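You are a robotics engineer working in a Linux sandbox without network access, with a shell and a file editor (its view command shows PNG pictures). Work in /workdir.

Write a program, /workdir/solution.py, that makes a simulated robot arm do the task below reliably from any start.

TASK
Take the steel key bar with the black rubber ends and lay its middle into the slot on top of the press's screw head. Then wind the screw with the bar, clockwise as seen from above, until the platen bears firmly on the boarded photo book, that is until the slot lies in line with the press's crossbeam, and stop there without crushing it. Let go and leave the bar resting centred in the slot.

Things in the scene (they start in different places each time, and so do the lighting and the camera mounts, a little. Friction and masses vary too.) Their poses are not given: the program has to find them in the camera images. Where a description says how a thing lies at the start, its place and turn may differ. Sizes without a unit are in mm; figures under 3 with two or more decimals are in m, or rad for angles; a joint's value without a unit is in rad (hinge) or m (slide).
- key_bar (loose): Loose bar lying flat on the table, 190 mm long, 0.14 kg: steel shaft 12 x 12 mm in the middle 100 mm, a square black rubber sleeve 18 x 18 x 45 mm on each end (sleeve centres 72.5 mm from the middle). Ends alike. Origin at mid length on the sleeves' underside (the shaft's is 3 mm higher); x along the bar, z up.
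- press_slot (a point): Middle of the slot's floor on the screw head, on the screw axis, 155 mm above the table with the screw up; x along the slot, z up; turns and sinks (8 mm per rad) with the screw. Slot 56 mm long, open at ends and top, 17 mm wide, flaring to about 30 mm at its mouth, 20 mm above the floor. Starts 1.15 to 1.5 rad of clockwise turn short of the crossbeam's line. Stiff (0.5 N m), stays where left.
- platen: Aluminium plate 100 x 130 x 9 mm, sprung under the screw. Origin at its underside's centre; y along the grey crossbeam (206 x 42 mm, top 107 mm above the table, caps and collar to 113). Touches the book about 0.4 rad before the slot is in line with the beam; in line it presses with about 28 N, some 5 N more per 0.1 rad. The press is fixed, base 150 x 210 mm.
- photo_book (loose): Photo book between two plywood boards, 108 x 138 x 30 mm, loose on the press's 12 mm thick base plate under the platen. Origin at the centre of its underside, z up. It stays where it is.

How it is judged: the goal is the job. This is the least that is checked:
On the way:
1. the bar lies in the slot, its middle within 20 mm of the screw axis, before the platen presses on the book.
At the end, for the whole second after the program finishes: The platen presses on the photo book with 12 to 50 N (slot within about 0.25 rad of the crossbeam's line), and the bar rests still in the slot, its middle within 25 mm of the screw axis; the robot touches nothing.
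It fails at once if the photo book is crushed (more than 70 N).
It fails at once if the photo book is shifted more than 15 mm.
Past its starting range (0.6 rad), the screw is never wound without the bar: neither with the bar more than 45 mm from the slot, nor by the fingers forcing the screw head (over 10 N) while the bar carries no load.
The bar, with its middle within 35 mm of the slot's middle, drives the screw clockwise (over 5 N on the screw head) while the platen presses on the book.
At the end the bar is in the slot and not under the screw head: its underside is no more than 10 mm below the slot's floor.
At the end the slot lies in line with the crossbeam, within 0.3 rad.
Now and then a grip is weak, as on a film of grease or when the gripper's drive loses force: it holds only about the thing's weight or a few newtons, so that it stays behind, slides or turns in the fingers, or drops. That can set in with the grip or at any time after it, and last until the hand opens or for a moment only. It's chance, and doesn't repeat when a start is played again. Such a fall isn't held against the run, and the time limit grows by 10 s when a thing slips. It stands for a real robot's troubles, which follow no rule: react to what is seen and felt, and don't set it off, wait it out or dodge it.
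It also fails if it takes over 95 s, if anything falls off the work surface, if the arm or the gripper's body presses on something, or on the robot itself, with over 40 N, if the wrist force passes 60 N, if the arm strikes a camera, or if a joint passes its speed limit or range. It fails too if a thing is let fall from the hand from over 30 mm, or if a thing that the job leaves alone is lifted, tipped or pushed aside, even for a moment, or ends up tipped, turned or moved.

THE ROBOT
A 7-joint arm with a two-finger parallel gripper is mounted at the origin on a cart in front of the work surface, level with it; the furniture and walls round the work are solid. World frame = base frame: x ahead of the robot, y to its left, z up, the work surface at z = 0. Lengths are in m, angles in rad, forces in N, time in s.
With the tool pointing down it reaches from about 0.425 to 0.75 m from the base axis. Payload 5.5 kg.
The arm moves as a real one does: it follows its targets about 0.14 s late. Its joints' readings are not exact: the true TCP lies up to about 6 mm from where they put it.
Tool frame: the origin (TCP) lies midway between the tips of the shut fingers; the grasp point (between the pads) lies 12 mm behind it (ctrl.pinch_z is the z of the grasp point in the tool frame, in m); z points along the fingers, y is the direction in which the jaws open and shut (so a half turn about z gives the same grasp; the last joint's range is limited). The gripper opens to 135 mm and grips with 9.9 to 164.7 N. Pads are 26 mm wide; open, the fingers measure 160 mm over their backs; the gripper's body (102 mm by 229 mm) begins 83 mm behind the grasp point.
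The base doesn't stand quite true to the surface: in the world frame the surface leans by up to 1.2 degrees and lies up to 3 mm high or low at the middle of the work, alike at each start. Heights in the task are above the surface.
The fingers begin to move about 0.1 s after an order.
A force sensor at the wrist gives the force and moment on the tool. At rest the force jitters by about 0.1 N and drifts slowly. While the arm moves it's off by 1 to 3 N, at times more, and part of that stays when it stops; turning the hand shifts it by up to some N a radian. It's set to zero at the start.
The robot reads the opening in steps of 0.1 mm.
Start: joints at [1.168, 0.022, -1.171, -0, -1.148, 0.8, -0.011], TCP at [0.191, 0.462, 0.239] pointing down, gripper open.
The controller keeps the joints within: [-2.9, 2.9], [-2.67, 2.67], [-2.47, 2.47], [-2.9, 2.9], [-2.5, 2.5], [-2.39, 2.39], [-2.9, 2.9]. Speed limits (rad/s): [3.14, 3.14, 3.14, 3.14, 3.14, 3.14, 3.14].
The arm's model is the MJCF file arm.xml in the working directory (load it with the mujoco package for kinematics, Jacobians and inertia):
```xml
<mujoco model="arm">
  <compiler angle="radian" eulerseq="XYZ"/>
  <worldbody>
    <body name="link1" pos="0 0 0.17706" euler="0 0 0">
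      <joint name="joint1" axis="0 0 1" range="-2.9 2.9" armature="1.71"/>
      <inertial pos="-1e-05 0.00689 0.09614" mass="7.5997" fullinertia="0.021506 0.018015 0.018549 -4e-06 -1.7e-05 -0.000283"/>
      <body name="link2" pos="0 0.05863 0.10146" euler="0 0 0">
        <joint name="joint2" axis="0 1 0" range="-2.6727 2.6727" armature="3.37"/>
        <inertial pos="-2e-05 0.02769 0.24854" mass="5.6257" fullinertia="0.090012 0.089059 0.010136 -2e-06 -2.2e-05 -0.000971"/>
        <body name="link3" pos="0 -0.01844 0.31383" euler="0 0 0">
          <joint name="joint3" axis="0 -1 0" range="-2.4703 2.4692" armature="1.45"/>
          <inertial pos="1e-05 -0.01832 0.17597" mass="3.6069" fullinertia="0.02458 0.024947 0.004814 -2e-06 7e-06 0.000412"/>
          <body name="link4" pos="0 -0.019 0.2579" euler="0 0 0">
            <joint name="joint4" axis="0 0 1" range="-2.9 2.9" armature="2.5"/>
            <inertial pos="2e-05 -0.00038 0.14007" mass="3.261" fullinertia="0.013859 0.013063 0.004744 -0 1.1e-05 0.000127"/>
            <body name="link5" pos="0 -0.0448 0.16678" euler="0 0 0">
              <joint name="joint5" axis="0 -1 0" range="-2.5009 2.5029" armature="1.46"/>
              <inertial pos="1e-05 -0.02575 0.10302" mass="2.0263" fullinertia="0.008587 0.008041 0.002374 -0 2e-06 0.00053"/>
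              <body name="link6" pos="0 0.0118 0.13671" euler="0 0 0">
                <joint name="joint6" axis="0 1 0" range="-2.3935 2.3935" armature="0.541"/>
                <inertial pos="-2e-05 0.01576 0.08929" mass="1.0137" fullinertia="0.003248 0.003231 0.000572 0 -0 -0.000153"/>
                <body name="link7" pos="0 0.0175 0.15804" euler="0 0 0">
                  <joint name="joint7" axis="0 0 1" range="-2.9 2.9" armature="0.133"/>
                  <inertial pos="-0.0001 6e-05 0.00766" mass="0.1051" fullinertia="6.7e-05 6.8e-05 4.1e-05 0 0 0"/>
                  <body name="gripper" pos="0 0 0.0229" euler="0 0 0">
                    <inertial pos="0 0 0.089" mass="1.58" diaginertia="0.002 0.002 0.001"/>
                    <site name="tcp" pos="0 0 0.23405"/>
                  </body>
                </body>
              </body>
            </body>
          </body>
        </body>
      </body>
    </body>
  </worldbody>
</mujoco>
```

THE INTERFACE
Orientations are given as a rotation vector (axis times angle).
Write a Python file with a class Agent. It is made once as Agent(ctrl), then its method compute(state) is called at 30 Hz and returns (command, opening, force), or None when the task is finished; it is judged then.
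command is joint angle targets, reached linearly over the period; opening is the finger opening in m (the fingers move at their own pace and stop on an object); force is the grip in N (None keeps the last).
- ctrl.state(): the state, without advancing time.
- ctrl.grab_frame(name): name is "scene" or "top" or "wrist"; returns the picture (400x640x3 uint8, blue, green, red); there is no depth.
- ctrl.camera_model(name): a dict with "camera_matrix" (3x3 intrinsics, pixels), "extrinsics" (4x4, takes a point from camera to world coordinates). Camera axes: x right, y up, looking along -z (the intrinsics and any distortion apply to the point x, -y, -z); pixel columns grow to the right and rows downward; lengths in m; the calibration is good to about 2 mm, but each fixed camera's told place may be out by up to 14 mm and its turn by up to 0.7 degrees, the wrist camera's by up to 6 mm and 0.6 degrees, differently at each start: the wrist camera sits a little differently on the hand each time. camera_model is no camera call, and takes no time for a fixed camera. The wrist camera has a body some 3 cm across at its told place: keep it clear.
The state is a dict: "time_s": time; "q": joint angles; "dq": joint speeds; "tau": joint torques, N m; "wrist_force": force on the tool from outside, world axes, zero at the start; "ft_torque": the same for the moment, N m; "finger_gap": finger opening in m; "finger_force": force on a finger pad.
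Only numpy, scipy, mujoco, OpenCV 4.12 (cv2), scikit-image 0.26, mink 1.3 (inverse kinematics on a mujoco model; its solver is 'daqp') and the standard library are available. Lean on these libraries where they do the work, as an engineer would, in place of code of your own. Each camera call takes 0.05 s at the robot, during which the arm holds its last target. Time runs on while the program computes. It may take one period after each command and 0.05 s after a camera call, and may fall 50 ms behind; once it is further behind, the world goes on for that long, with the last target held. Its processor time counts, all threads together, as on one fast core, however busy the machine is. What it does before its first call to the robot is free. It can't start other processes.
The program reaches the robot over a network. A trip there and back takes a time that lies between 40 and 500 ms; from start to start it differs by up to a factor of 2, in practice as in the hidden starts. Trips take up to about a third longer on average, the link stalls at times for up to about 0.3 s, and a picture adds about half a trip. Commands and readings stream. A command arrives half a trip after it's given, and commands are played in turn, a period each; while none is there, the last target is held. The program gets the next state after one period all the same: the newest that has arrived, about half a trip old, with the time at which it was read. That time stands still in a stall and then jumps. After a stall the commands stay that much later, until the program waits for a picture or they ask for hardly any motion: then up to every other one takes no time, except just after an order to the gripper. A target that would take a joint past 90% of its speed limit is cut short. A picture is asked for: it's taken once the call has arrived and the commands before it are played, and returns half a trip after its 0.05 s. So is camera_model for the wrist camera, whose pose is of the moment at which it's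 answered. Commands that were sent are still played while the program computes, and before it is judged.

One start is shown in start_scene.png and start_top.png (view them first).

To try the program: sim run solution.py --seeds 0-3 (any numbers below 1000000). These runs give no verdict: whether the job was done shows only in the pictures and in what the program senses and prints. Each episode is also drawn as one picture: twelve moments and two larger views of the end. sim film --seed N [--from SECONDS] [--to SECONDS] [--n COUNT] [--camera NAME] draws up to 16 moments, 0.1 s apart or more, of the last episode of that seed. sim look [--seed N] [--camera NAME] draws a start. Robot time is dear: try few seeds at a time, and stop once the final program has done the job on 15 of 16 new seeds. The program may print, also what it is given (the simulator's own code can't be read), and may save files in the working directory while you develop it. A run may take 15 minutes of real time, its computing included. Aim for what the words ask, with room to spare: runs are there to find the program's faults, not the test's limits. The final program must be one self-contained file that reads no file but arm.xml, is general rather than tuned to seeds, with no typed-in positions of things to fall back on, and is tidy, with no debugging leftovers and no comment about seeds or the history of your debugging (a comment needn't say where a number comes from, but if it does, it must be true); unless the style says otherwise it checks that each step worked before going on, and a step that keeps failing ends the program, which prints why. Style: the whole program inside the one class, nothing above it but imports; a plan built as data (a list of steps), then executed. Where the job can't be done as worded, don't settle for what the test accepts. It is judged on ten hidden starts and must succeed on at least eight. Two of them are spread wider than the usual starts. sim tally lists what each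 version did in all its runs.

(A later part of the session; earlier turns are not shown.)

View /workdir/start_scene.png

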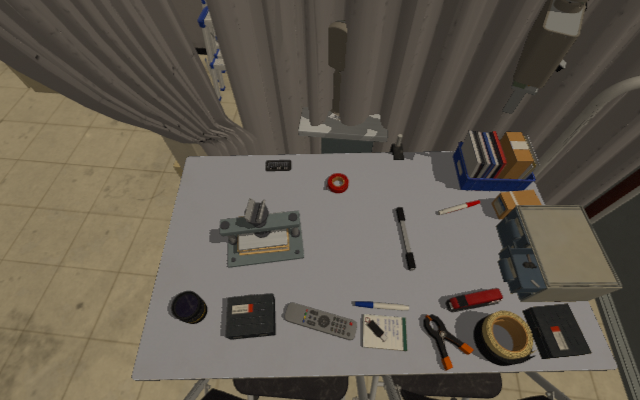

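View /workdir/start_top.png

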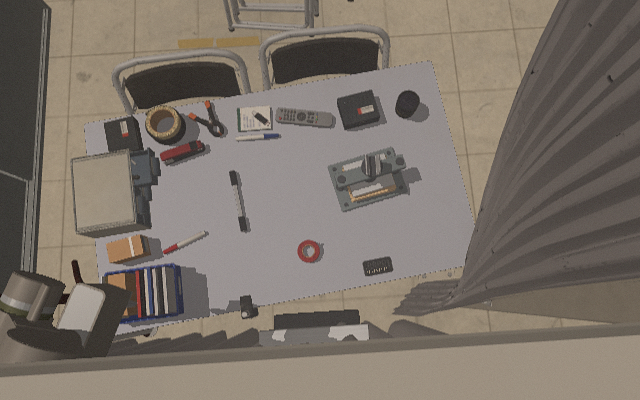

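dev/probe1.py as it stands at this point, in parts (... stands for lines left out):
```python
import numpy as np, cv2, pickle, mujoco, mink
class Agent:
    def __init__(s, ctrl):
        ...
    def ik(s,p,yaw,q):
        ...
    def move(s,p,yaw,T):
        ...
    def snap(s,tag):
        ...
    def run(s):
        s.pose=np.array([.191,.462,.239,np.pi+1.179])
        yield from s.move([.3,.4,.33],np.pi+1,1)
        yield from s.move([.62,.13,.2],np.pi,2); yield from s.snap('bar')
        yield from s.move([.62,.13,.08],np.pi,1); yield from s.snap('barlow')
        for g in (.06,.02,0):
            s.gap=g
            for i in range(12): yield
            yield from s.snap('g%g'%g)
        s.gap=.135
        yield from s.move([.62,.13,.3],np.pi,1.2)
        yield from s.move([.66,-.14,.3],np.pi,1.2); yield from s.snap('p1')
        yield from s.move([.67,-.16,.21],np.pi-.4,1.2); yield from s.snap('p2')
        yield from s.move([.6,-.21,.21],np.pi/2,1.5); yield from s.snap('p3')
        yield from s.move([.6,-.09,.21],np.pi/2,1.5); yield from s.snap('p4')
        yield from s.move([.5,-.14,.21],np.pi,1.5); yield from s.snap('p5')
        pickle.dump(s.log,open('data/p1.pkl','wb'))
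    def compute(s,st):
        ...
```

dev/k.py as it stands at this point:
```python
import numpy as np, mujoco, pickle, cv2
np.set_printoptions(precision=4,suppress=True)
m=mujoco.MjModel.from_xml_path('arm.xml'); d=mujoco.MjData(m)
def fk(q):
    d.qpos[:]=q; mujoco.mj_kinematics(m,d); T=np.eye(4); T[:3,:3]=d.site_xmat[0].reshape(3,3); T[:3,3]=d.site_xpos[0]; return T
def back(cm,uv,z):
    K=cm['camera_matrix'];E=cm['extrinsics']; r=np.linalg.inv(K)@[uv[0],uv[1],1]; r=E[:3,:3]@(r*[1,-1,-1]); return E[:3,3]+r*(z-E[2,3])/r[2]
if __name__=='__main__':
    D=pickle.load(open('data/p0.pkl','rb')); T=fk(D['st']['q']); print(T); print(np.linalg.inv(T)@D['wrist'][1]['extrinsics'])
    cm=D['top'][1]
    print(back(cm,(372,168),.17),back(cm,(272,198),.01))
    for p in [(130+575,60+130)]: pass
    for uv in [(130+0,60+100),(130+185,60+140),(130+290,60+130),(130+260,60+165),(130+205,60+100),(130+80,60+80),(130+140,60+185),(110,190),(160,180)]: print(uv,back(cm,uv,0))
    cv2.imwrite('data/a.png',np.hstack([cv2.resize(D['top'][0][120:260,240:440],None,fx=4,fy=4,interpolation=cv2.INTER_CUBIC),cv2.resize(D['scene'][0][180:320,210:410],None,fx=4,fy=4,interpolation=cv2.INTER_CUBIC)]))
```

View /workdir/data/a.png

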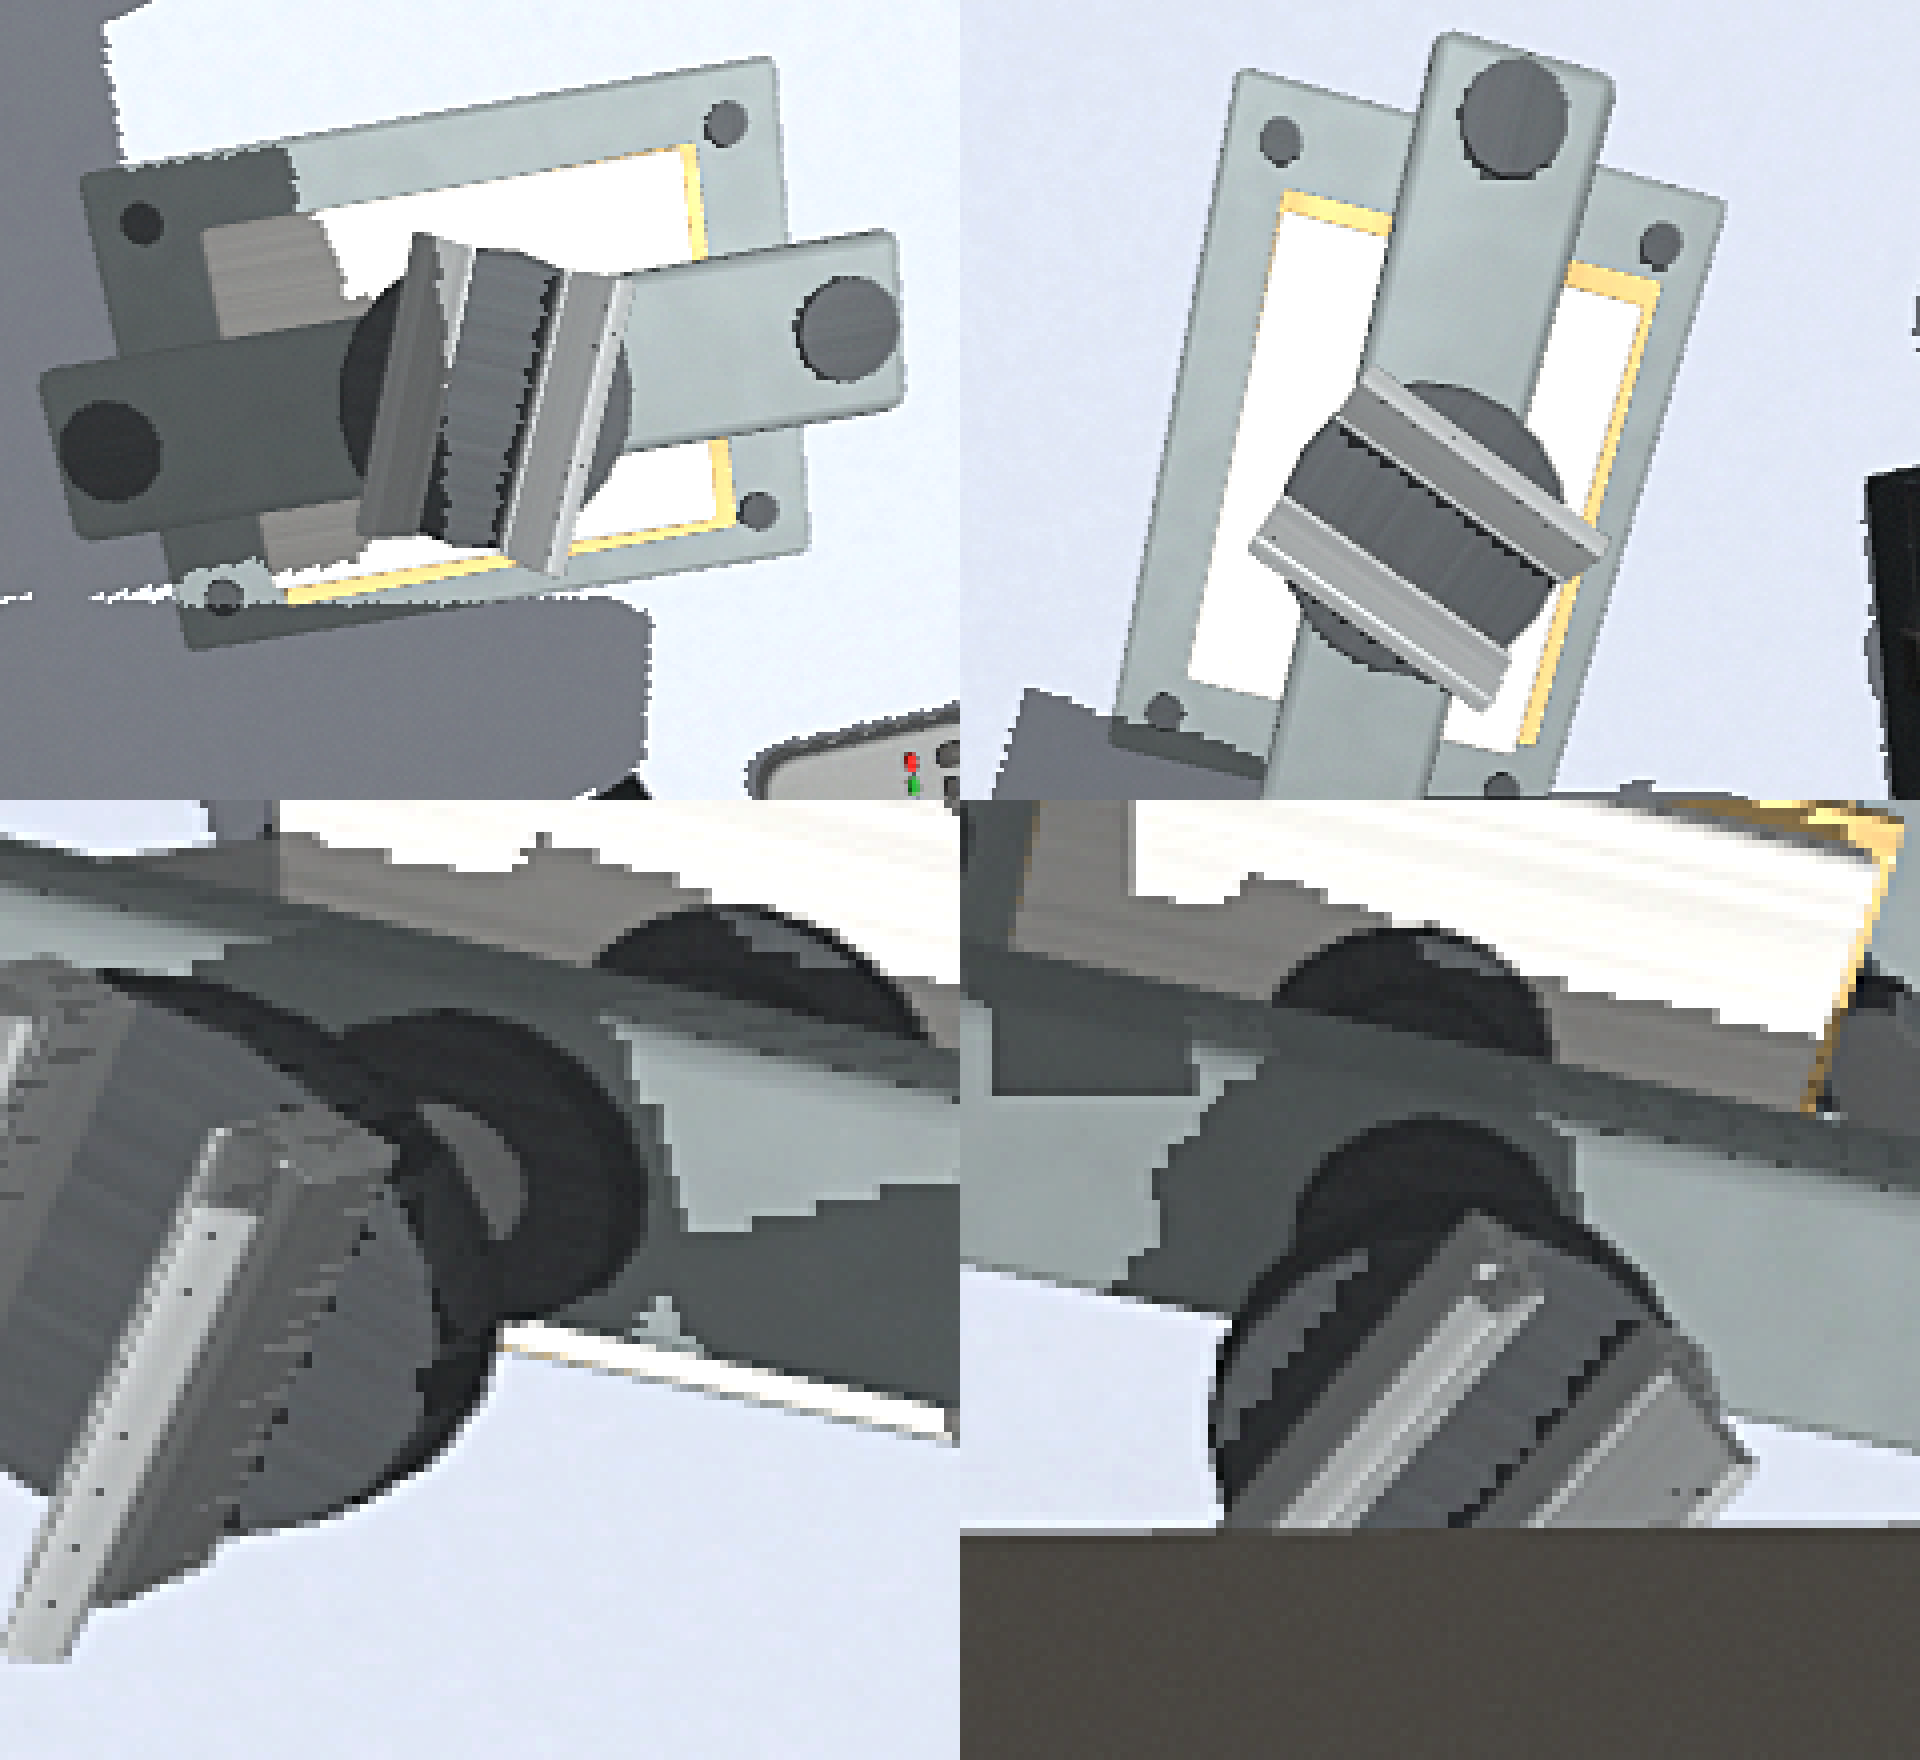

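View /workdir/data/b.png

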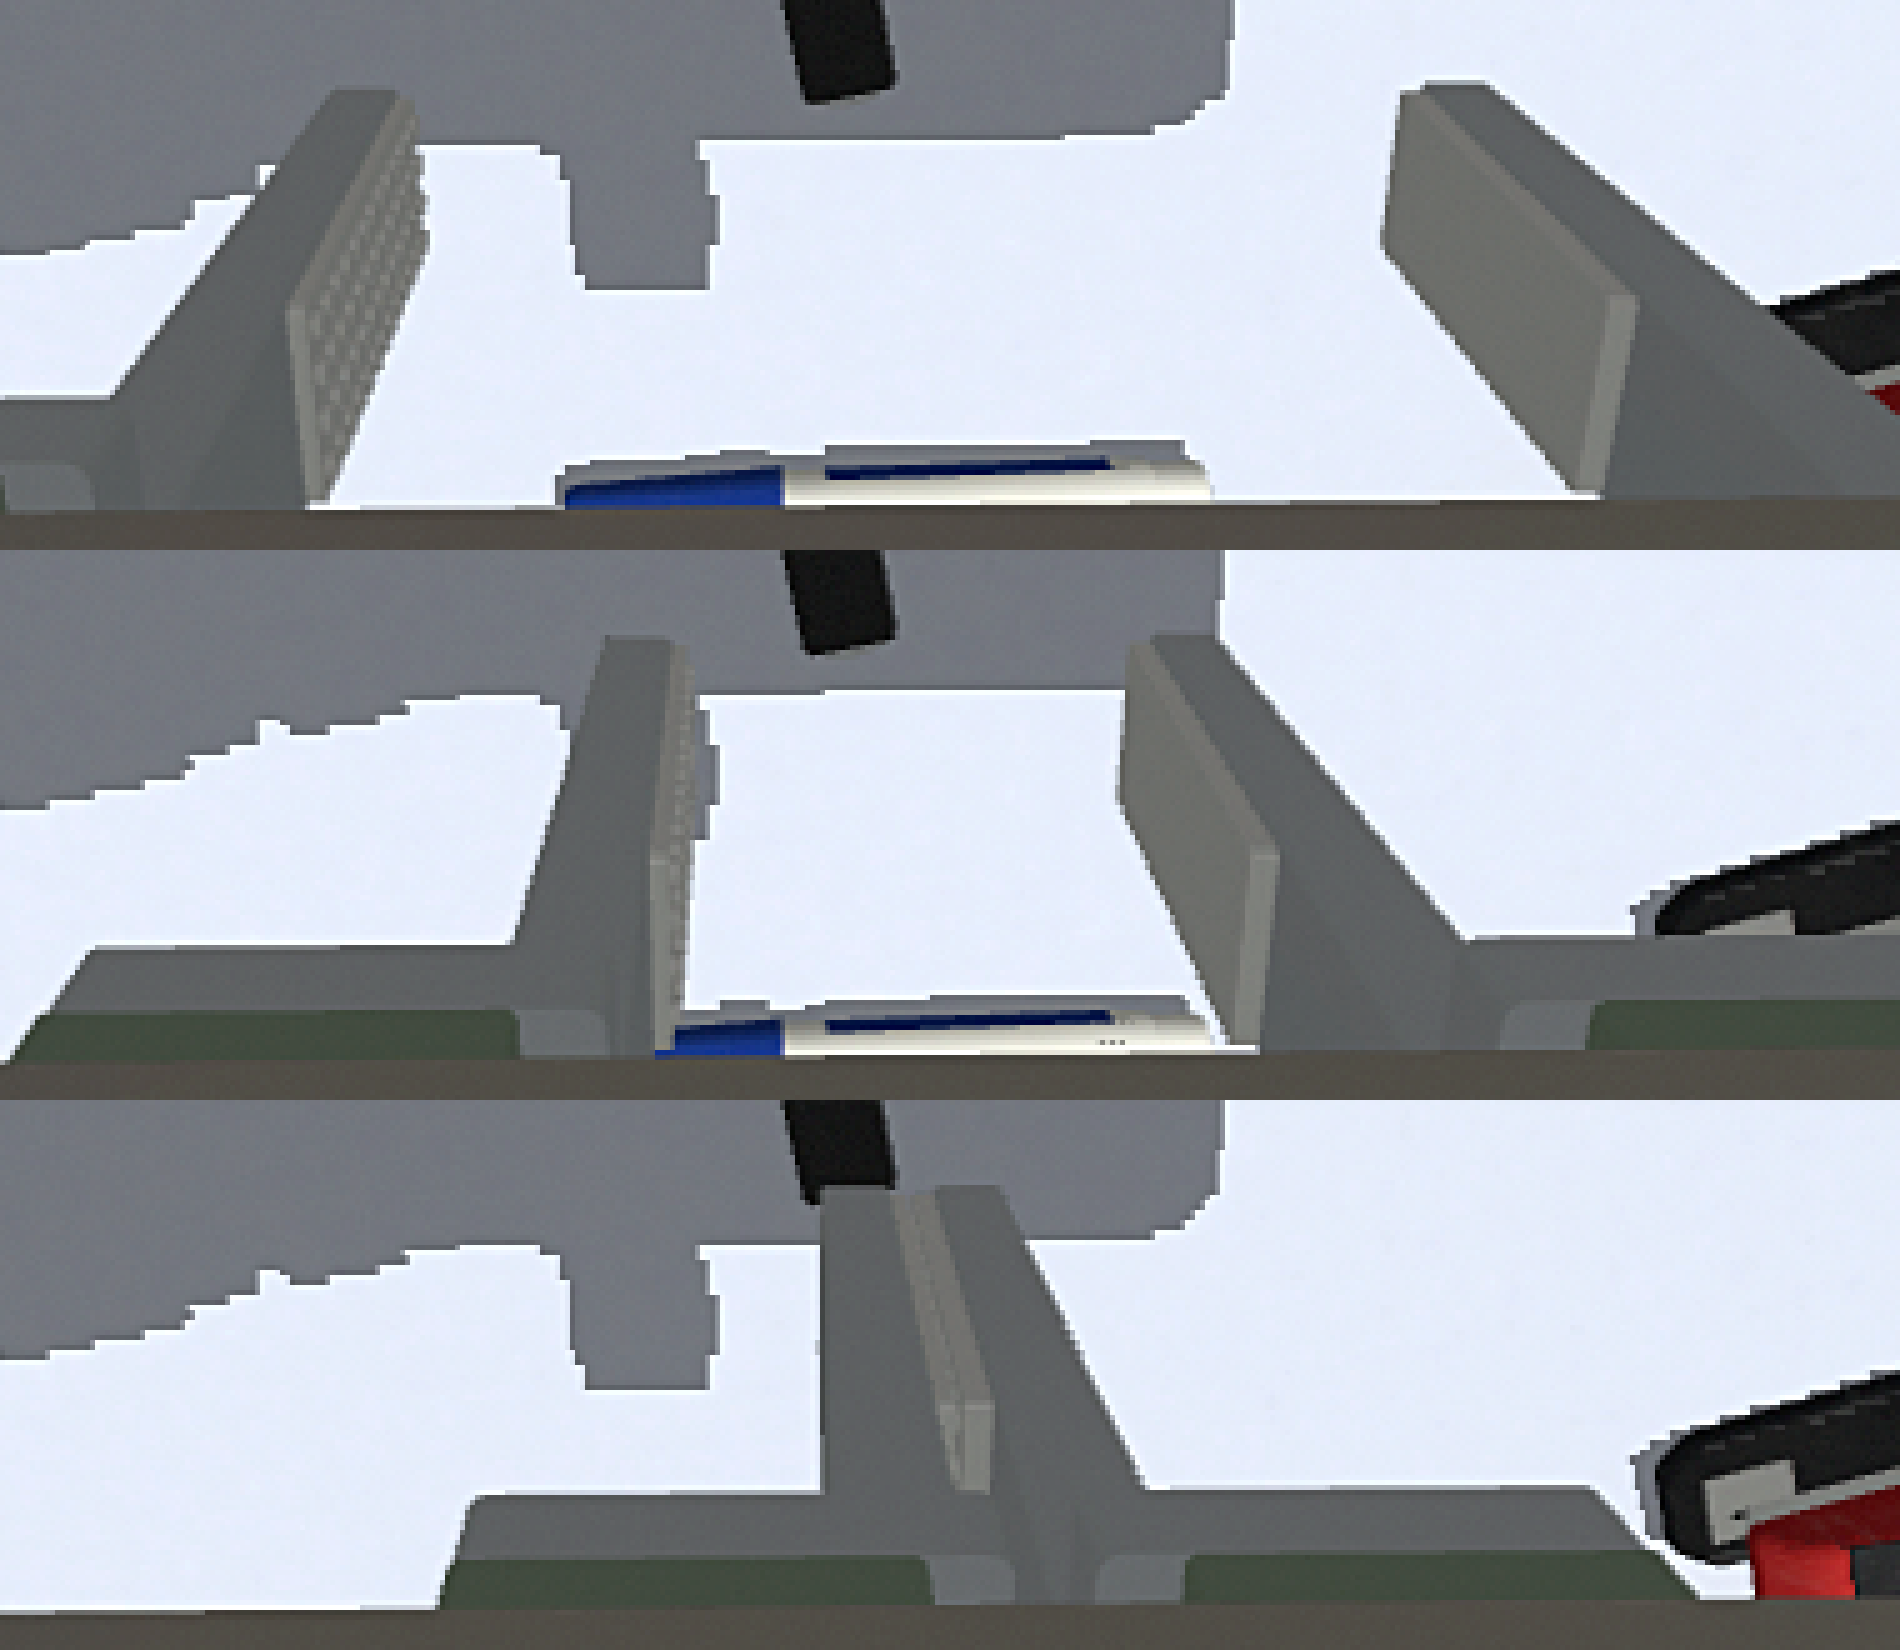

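```bash
cd /workdir; cat > dev/meas.py <<'E'
import sys; sys.path.insert(0,'dev')
from k import *
from scipy.spatial.transform import Rotation as Ro
from scipy.optimize import least_squares
L=pickle.load(open('data/p1.pkl','rb'))
K=L[0][2]['camera_matrix']; HE=np.linalg.inv(fk(L[0][3]['q']))@L[0][2]['extrinsics']
def T6(v):
    T=np.eye(4); T[:3,:3]=Ro.from_rotvec(v[3:6]).as_matrix(); T[:3,3]=v[:3]; return T
def proj(E,P):
    c=(P-E[:3,3])@E[:3,:3]; return np.stack([K[0,2]+K[0,0]*c[...,0]/-c[...,2],K[1,2]+K[1,1]*c[...,1]/c[...,2]],-1)
def line(a,b,n,pol=1):
    t=(np.arange(n)[:,None]+np.linspace(.1,.9,7)[None])/n
    return np.array(a)+t[...,None]*(np.array(b)-np.array(a))
def rect(l,w,z,r=.004,n=(8,4)):
    return np.concatenate([line((-l+r,-w,z),(l-r,-w,z),n[0]),line((l,-w+r,z),(l,w-r,z),n[1]),line((l-r,w,z),(-l+r,w,z),n[0]),line((-l,w-r,z),(-l,-w+r,z),n[1])])
def circ(x,y,z,r,n=8):
    t=2*np.pi*(np.arange(n)[:,None]+np.linspace(.1,.9,7)[None])/n
    return np.stack([x+r*np.cos(t),y+r*np.sin(t),z+0*t],-1)
names=dict(capx=.088,capr=.014,bx=.090,by=.060,br=.007,bz=.014,dr=.03,pz=.058,slot=1.32,wo=.019,wz=.172,bl=.103,bw=.021,ez=.175,wi=.0085,wiz=.165,al=.105,aw=.075)
def model(p):
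    g=dict(zip(names,p)); R=T6([0,0,0,0,0,g['slot']])[:3,:3]
    parts=[rect(g['al'],g['aw'],.011),rect(g['bl'],g['bw'],.106,n=(10,2)),rect(.065,.05,g['pz'])]
    parts+=[circ(s*g['capx'],0,.113,g['capr']) for s in (1,-1)]
    parts+=[circ(s*g['bx'],t*g['by'],g['bz'],g['br'],6) for s in (1,-1) for t in (1,-1)]
    parts+=[circ(0,0,.155,g['dr'],16)]
    parts+=[rect(.028,g['wo'],g['wz'],.001,(3,1))[[0,1,2,4,5,6]]@R.T, rect(.028,g['wi'],g['wiz'],.001,(3,1))[[0,1,2,4,5,6]]@R.T]
    return np.concatenate(parts)
def edges(im,uv,R):
    g=np.log(im.astype(np.float32)+12)
    t=np.gradient(uv,axis=1); n=np.stack([t[...,1],-t[...,0]],-1); n/=np.linalg.norm(n,axis=-1,keepdims=True)
    o=np.arange(-R-1,R+1.01,.25); q=(uv[:,:,None]+n[:,:,None]*o[:,None]).astype(np.float32)
    pr=cv2.remap(g,q[...,0].reshape(-1,len(o)),q[...,1].reshape(-1,len(o)),cv2.INTER_LINEAR).reshape(len(uv),-1,len(o),3).mean(1)
    d=np.linalg.norm(pr[:,6:]-pr[:,:-6],axis=-1); oo=o[3:-3]
    k=(d*np.exp(-.5*(oo/R)**2)).argmax(1); ok=(d[np.arange(len(k)),k]>.15)&(k>0)&(k<len(oo)-1)&(uv[...,1].max(1)<238)&(uv[...,1].min(1)>3)&(uv[...,0].min(1)>3)
    return uv+n*oo[k][:,None,None],n,ok
if __name__=='__main__':
    V=[5,6,7,8]
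    for i,uv in [(6,[(237.5,142.5),(421.5,112)]),(7,[(358.5,39),(312,222)])]:
        print([back(L[i][2],u,.113) for u in uv])
    a,b=[back(L[6][2],u,.113) for u in [(237.5,142.5),(421.5,112)]]; c=(a+b)/2
    x=np.r_[c[0],c[1],0,0,0,np.arctan2(*(b-a)[1::-1]),np.zeros(6),np.zeros(6*len(V)),list(names.values())]; x0=x.copy(); nv=12+6*len(V)
    def uvs(x):
        M=model(x[nv:]); T=T6(x[:6]); M=M@T[:3,:3].T+T[:3,3]
        return [proj(fk(L[i][3]['q'])@T6(x[12+6*j:18+6*j])@HE@T6(x[6:12]),M) for j,i in enumerate(V)]
    sig=np.r_[np.ones(6),[.004]*3,[.007]*3,([.0005]*3+[.001]*3)*len(V),[.004]*len(names)]; sig[nv+8]=.3
    for R in (8,6,5,4,3,3,2,2,2):
        obs=[edges(L[i][1],uv,R) for i,uv in zip(V,uvs(x))]
        f=lambda x:np.concatenate([(((uv-t)*n).sum(-1).mean(1))[ok] for uv,(t,n,ok) in zip(uvs(x),obs)]+[(x-x0)/sig*.3])
        r=least_squares(f,x,loss='cauchy',f_scale=R/5,x_scale=np.minimum(sig,.01),max_nfev=15); x=r.x; print(R,np.median(abs(r.fun)))
    print(x[:12],x[12:nv].reshape(-1,6),dict(zip(names,np.round(x[nv:],4).tolist())),sep='\n')
    np.save('data/x.npy',x)
    out=[]
    for i,uv in zip(V,uvs(x)):
        c=uv.reshape(-1,2).mean(0).astype(int)-[120,110]; c=np.maximum(c,0)
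        im=cv2.resize(cv2.convertScaleAbs(L[i][1][c[1]:c[1]+220,c[0]:c[0]+240],alpha=1.4),None,fx=4,fy=4,interpolation=cv2.INTER_CUBIC)
        for p in uv[:,::2].reshape(-1,2): cv2.circle(im,tuple(np.round((p-c+.5)*4-.5).astype(int).tolist()),1,(0,0,255),-1)
        out.append(im)
    cv2.imwrite('data/a.png',np.vstack([np.hstack(out[:2]),np.hstack(out[2:])]))
E
python dev/meas.py
```

View /workdir/data/a.png

```text
[array([ 0.5736, -0.225 ,  0.113 ]), array([ 0.6147, -0.0564,  0.113 ])]
[array([ 0.6137, -0.0586,  0.113 ]), array([ 0.5724, -0.2269,  0.113 ])]
8 0.24754389836483356
6 0.1486848051006319
5 0.19071262003315365
4 0.18823640123560265
3 0.16187991828838016
3 0.19257689868624214
2 0.11506124372344348
2 0.09622989070223016
2 0.11430481276416304
[ 0.5919 -0.1428 -0.0068 -0.0122  0.0093  1.3253 -0.0035  0.0022  0.0006
  0.0017 -0.0057 -0.007 ]
[[ 0.0002  0.0003 -0.0006  0.0001  0.0003 -0.0009]
 [-0.0004 -0.0005  0.0001 -0.0005 -0.0002  0.    ]
 [-0.0002  0.0002 -0.0001 -0.     -0.0004  0.0004]
 [ 0.0006 -0.0002  0.0004  0.0002  0.0003  0.0003]]
{'capx': 0.0888, 'capr': 0.0122, 'bx': 0.0888, 'by': 0.0586, 'br': 0.0065, 'bz': 0.0155, 'dr': 0.0301, 'pz': 0.0587, 'slot': 1.2026, 'wo': 0.0209, 'wz': 0.1754, 'bl': 0.1043, 'bw': 0.0214, 'ez': 0.175, 'wi': 0.0085, 'wiz': 0.1654, 'al': 0.1065, 'aw': 0.0761}
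```

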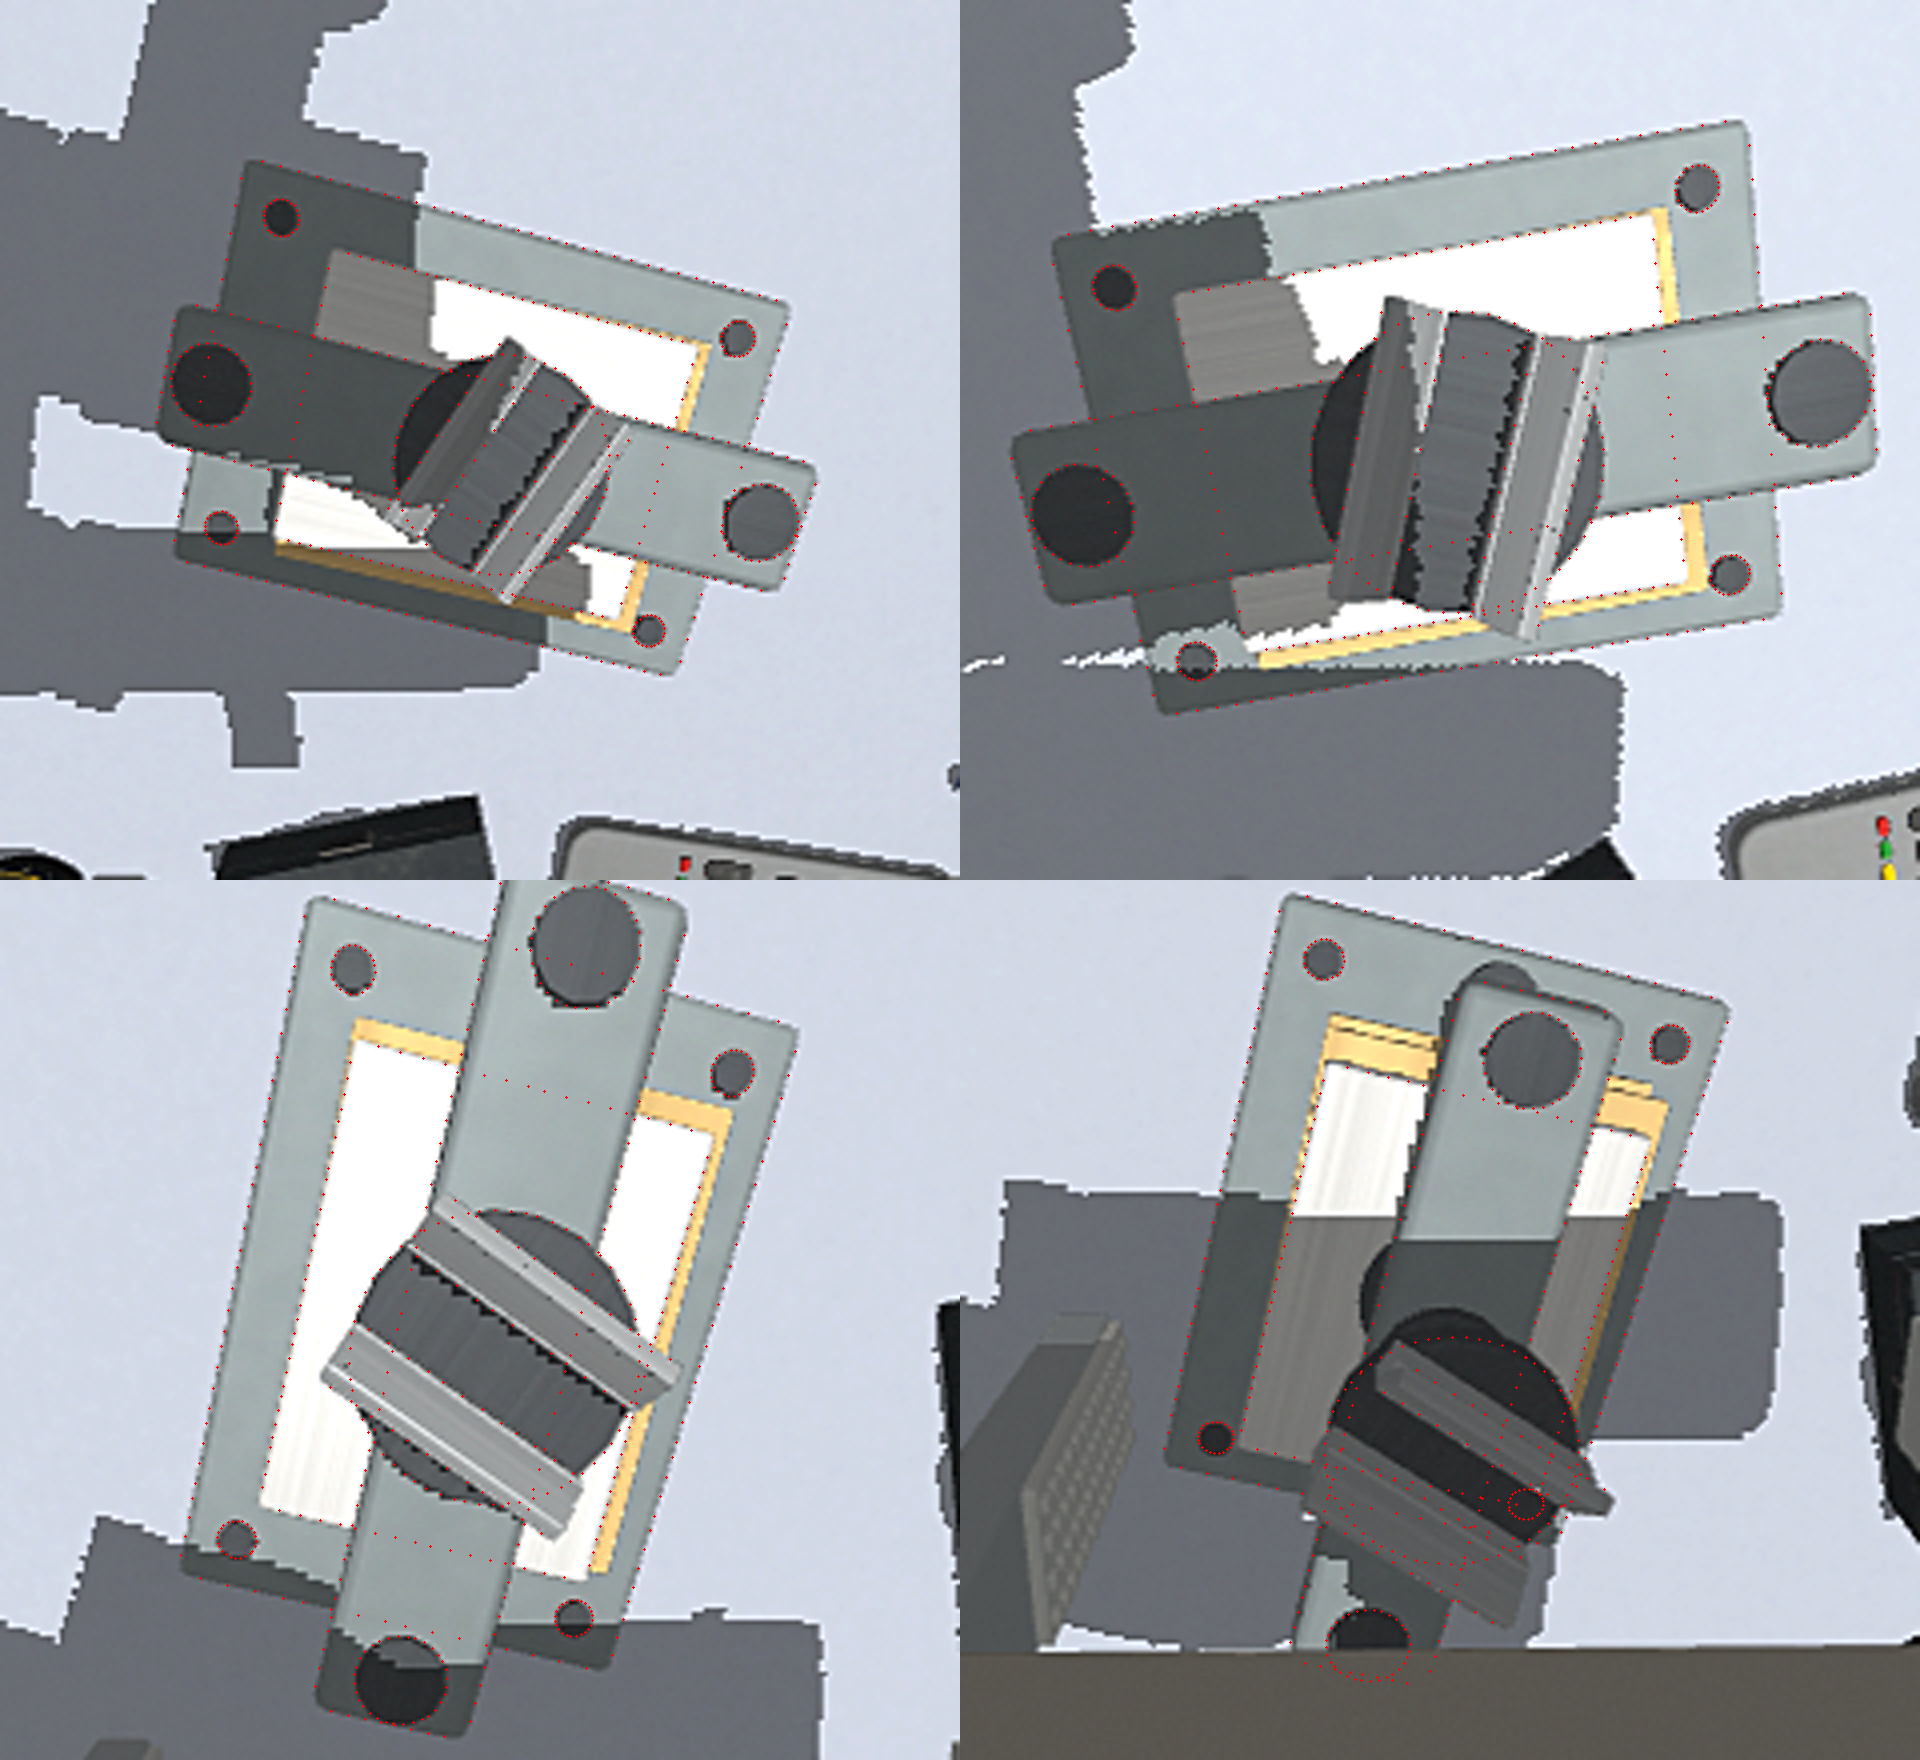

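```bash
cd /workdir; sed -i 's/sig\[nv+8\]=.3/sig[nv+8]=.3; sig[nv+np.array([11,12,16,17])]=1e-5/; s/g=np.log(im.astype(np.float32)+12)/g=im.astype(np.float32)/; s/d=np.linalg.norm(pr\[:,6:\]-pr\[:,:-6\],axis=-1);/d=np.linalg.norm(pr[:,6:]-pr[:,:-6],axis=-1)\/(pr.mean((1,2))[:,None]+10);/' dev/meas.py; python dev/meas.py | tail -8
cat > dev/meas2.py <<'E'
import sys; sys.path.insert(0,'dev')
from meas import *
x=np.load('data/x.npy'); H=HE@T6(x[6:12]); print(H[:3,3]-HE[:3,3])
def bp(uv,ax,val):
    r=H[:3,:3]@(np.linalg.inv(K)@[uv[0],uv[1],1]*[1,-1,-1]); return (H[:3,3]+r*(val-H[ax,3])/r[ax])*1000
f=lambda u,v:(170+u/5-.5,220+(v%550)/5-.5)
for nm,uv in dict(Lto=(332,90),Lti=(398,90),Lpad=(414,102),Lpadb=(430,250),Rto=(1490,84),Rti=(1425,84),Rpad=(1402,93),Rpadb=(1382,250),Lto2=(606,636),Rto2=(1216,635),Lto3=(822,1186),Rto3=(1000,1185)).items(): print(nm,bp(f(*uv),2,0))
for nm,uv,y in [('Rpad',(1402,93),.0675),('Rpadb',(1382,250),.0675),('Rpad top back',(1572,490),.0675),('Rpad top front',(1610,297),.0675),('Lpad',(414,102),-.0675),('Lpadb',(430,250),-.0675),('Ltb',(328,500),-.0675)]: print(nm,bp(f(*uv),1,y))
# triangulate with the finger travel
for nm,a,b,dy in [('Lroot',(113,398),(514,944),-.0374),('Lroot2',(514,944),(822,1494),-.0298),('Rroot',(1464,940),(1145,1488),.0298),('Ltip',(332,90),(822,1186),-.06725),('Rtip',(1490,84),(1000,1185),.06725)]:
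    r=least_squares(lambda p:np.r_[proj(H,p+[0,dy,0])-f(*a),proj(H,p)-f(*b)],np.zeros(3)); print(nm,r.x*1000,r.fun)
E
python dev/meas2.py
```

```text
2 0.2014570818438606
[ 0.5925 -0.1424 -0.0012 -0.0123  0.0101  1.3247 -0.0023  0.0009  0.0003
  0.0027 -0.0046 -0.0073]
[[ 0.      0.0003  0.0002 -0.      0.0002 -0.0005]
 [-0.0001 -0.0005 -0.0002 -0.0002 -0.0003 -0.0001]
 [ 0.0008  0.0002 -0.0004 -0.0001 -0.0004  0.0002]
 [-0.0003 -0.0002  0.0003  0.0002  0.0005  0.0005]]
{'capx': 0.0873, 'capr': 0.012, 'bx': 0.0876, 'by': 0.0578, 'br': 0.0064, 'bz': 0.016, 'dr': 0.0296, 'pz': 0.0541, 'slot': 1.2038, 'wo': 0.0204, 'wz': 0.1758, 'bl': 0.103, 'bw': 0.021, 'ez': 0.175, 'wi': 0.0084, 'wiz': 0.1661, 'al': 0.105, 'aw': 0.075}
[ 0.0009 -0.0023 -0.    ]
Lto [ 11.331  -78.8442   0.    ]
Lti [ 11.26   -69.7263   0.    ]
Lpad [  9.4323 -67.6455   0.    ]
Lpadb [-13.7031 -67.0223   0.    ]
Rto [10.9868 81.9052  0.    ]
Rti [11.0571 72.836   0.    ]
Rpad [ 9.7195 69.7941  0.    ]
Rpadb [-14.8955  69.8997  -0.    ]
Lto2 [ 11.6382 -40.9301   0.    ]
Rto2 [11.1319 43.7288  0.    ]
Lto3 [ 11.4059 -11.0084   0.    ]
Rto3 [11.3649 13.6926  0.    ]
Rpad [11.9375 67.5    -4.9047]
Rpadb [-11.9263  67.5     -5.1247]
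Rpad top back [-11.5897  67.5    -56.4002]
Rpad top front [ 12.357   67.5    -56.8056]
Lpad [  9.7047 -67.5     -0.6003]
Lpadb [-14.8482 -67.5      1.9975]
Ltb [-13.7366 -67.5    -53.5752]
Lroot [ 11.9762 -43.1538 -71.4016] [-0.0006 -0.0692  0.0006  0.0693]
Lroot2 [  8.9213 -14.1345 -67.1742] [ 0.0021  0.254  -0.0021 -0.2542]
Rroot [ 12.3301  15.7193 -72.0905] [-0.0038 -0.4635  0.0038  0.4629]
Ltip [ 12.1068 -11.0915  -1.6643] [-0.0004 -0.0497  0.0004  0.0498]
Rtip [12.3449 13.2343 -2.6282] [-0.0018 -0.2507  0.0018  0.2502]
```

```bash
cd /workdir; cat > dev/meas3.py <<'E'
import sys; sys.path.insert(0,'dev')
from meas import *
import meas
fn=dict(a=.013,b=.012,o0=.0123,o1=.0145,zr=-.07,pz=-.0005,a1=.013)
def fing(p,gap):
    g=dict(zip(fn,p)); out=[]
    for s in (1,-1):
        h=gap/2
        out+=[line((g['a'],s*(h+.004),0),(g['a'],s*(h+.0115),0),1),line((g['a'],s*(h+g['o0']),0),(g['a1'],s*(h+g['o1']),g['zr']),6)[:5]]
        if gap<.1: out+=[line((g['a1'],s*(h+.018),g['zr']),(g['a1'],s*(h+.04),g['zr']),2)]
        if gap>.05: out+=[line((-.011,s*h,g['pz']),(.011,s*h,g['pz']),2),line((-g['b'],s*h,-.003),(-g['b'],s*h,-.048),4)]
    return np.concatenate(out)
def edges2(im,uv,R):
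    t,n,ok=edges(im,uv,R); return t,n,ok
src=open('dev/meas.py').read().split('def edges')[1].split('if __name__')[0].replace('<238','<318').replace('>.15','>.08'); exec('def edges2'+src)
xb=np.load('data/x.npy'); V=[5,6,7,8]; nv=12+6*len(V); nb=len(xb); F=[1,2,3,4,7]
x=np.r_[xb,list(fn.values())]; x0=x.copy(); x0[6:nv]=0
sig=np.r_[np.ones(6),[.004]*3,[.007]*3,([.0005]*3+[.001]*3)*len(V),[.004]*len(names),[.002]*len(fn)]; sig[nv+8]=.3; sig[nv+np.array([11,12,16,17])]=1e-5
sig[nb]=.0002
def uvs(x):
    M=model(x[nv:nb]); T=T6(x[:6]); M=M@T[:3,:3].T+T[:3,3]; H=HE@T6(x[6:12])
    return [proj(fk(L[i][3]['q'])@T6(x[12+6*j:18+6*j])@H,M) for j,i in enumerate(V)]+[proj(H,fing(x[nb:],L[i][3]['finger_gap'])) for i in F]
for R in (4,4,3,3,2,2,2):
    obs=[(edges if j<4 else edges2)(L[i][1],uv,R) for j,(i,uv) in enumerate(zip(V+F,uvs(x)))]
    f=lambda x:np.concatenate([(((uv-t)*n).sum(-1).mean(1))[ok] for uv,(t,n,ok) in zip(uvs(x),obs)]+[(x-x0)/sig*.3])
    r=least_squares(f,x,loss='soft_l1',f_scale=R/5,x_scale=np.minimum(sig,.01),max_nfev=15); x=r.x; print(R,np.median(abs(r.fun)))
print(x[:12],(HE@T6(x[6:12]))[:3,3]-HE[:3,3],x[12:nv].reshape(-1,6),dict(zip(names,np.round(x[nv:],4).tolist())),dict(zip(fn,np.round(x[nb:],4).tolist())),sep='\n')
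out=[]
for i,uv in list(zip(F,uvs(x)[4:]))[:3]:
    c=np.array([170,220]); im=cv2.resize(cv2.convertScaleAbs(L[i][1][220:330,170:550],alpha=1.4),None,fx=5,fy=5,interpolation=cv2.INTER_NEAREST)
    for p in uv[:,::2].reshape(-1,2): cv2.circle(im,tuple(np.round((p-c+.5)*5-.5).astype(int).tolist()),1,(0,0,255),-1)
    out.append(im)
cv2.imwrite('data/a.png',np.vstack(out))
E
python dev/meas3.py
```

View /workdir/data/a.png

```text
4 0.1906845193580584
4 0.2226682284436864
3 0.1970911934163685
3 0.20345280045404465
2 0.17401747772275397
2 0.20085013388217732
2 0.21306906013544383
[ 0.5917 -0.1422 -0.0027 -0.0127  0.0085  1.3255 -0.0036  0.0023 -0.0006
  0.0024 -0.0061 -0.0069]
[ 0.002  -0.0036  0.0013]
[[ 0.0001  0.0012  0.0001  0.0002  0.     -0.0006]
 [-0.0001  0.0001 -0.0002 -0.0003 -0.0007 -0.    ]
 [-0.      0.0002 -0.0004  0.0003  0.0001  0.0002]
 [-0.001  -0.0003  0.0005  0.0004  0.0004  0.0008]]
{'capx': 0.0874, 'capr': 0.012, 'bx': 0.0877, 'by': 0.0578, 'br': 0.0064, 'bz': 0.0159, 'dr': 0.0296, 'pz': 0.0537, 'slot': 1.2054, 'wo': 0.0205, 'wz': 0.176, 'bl': 0.103, 'bw': 0.021, 'ez': 0.175, 'wi': 0.0084, 'wiz': 0.1655, 'al': 0.105, 'aw': 0.075}
{'a': 0.0129, 'b': 0.0121, 'o0': 0.012, 'o1': 0.0148, 'zr': -0.0699, 'pz': -0.0012, 'a1': 0.0128}
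```

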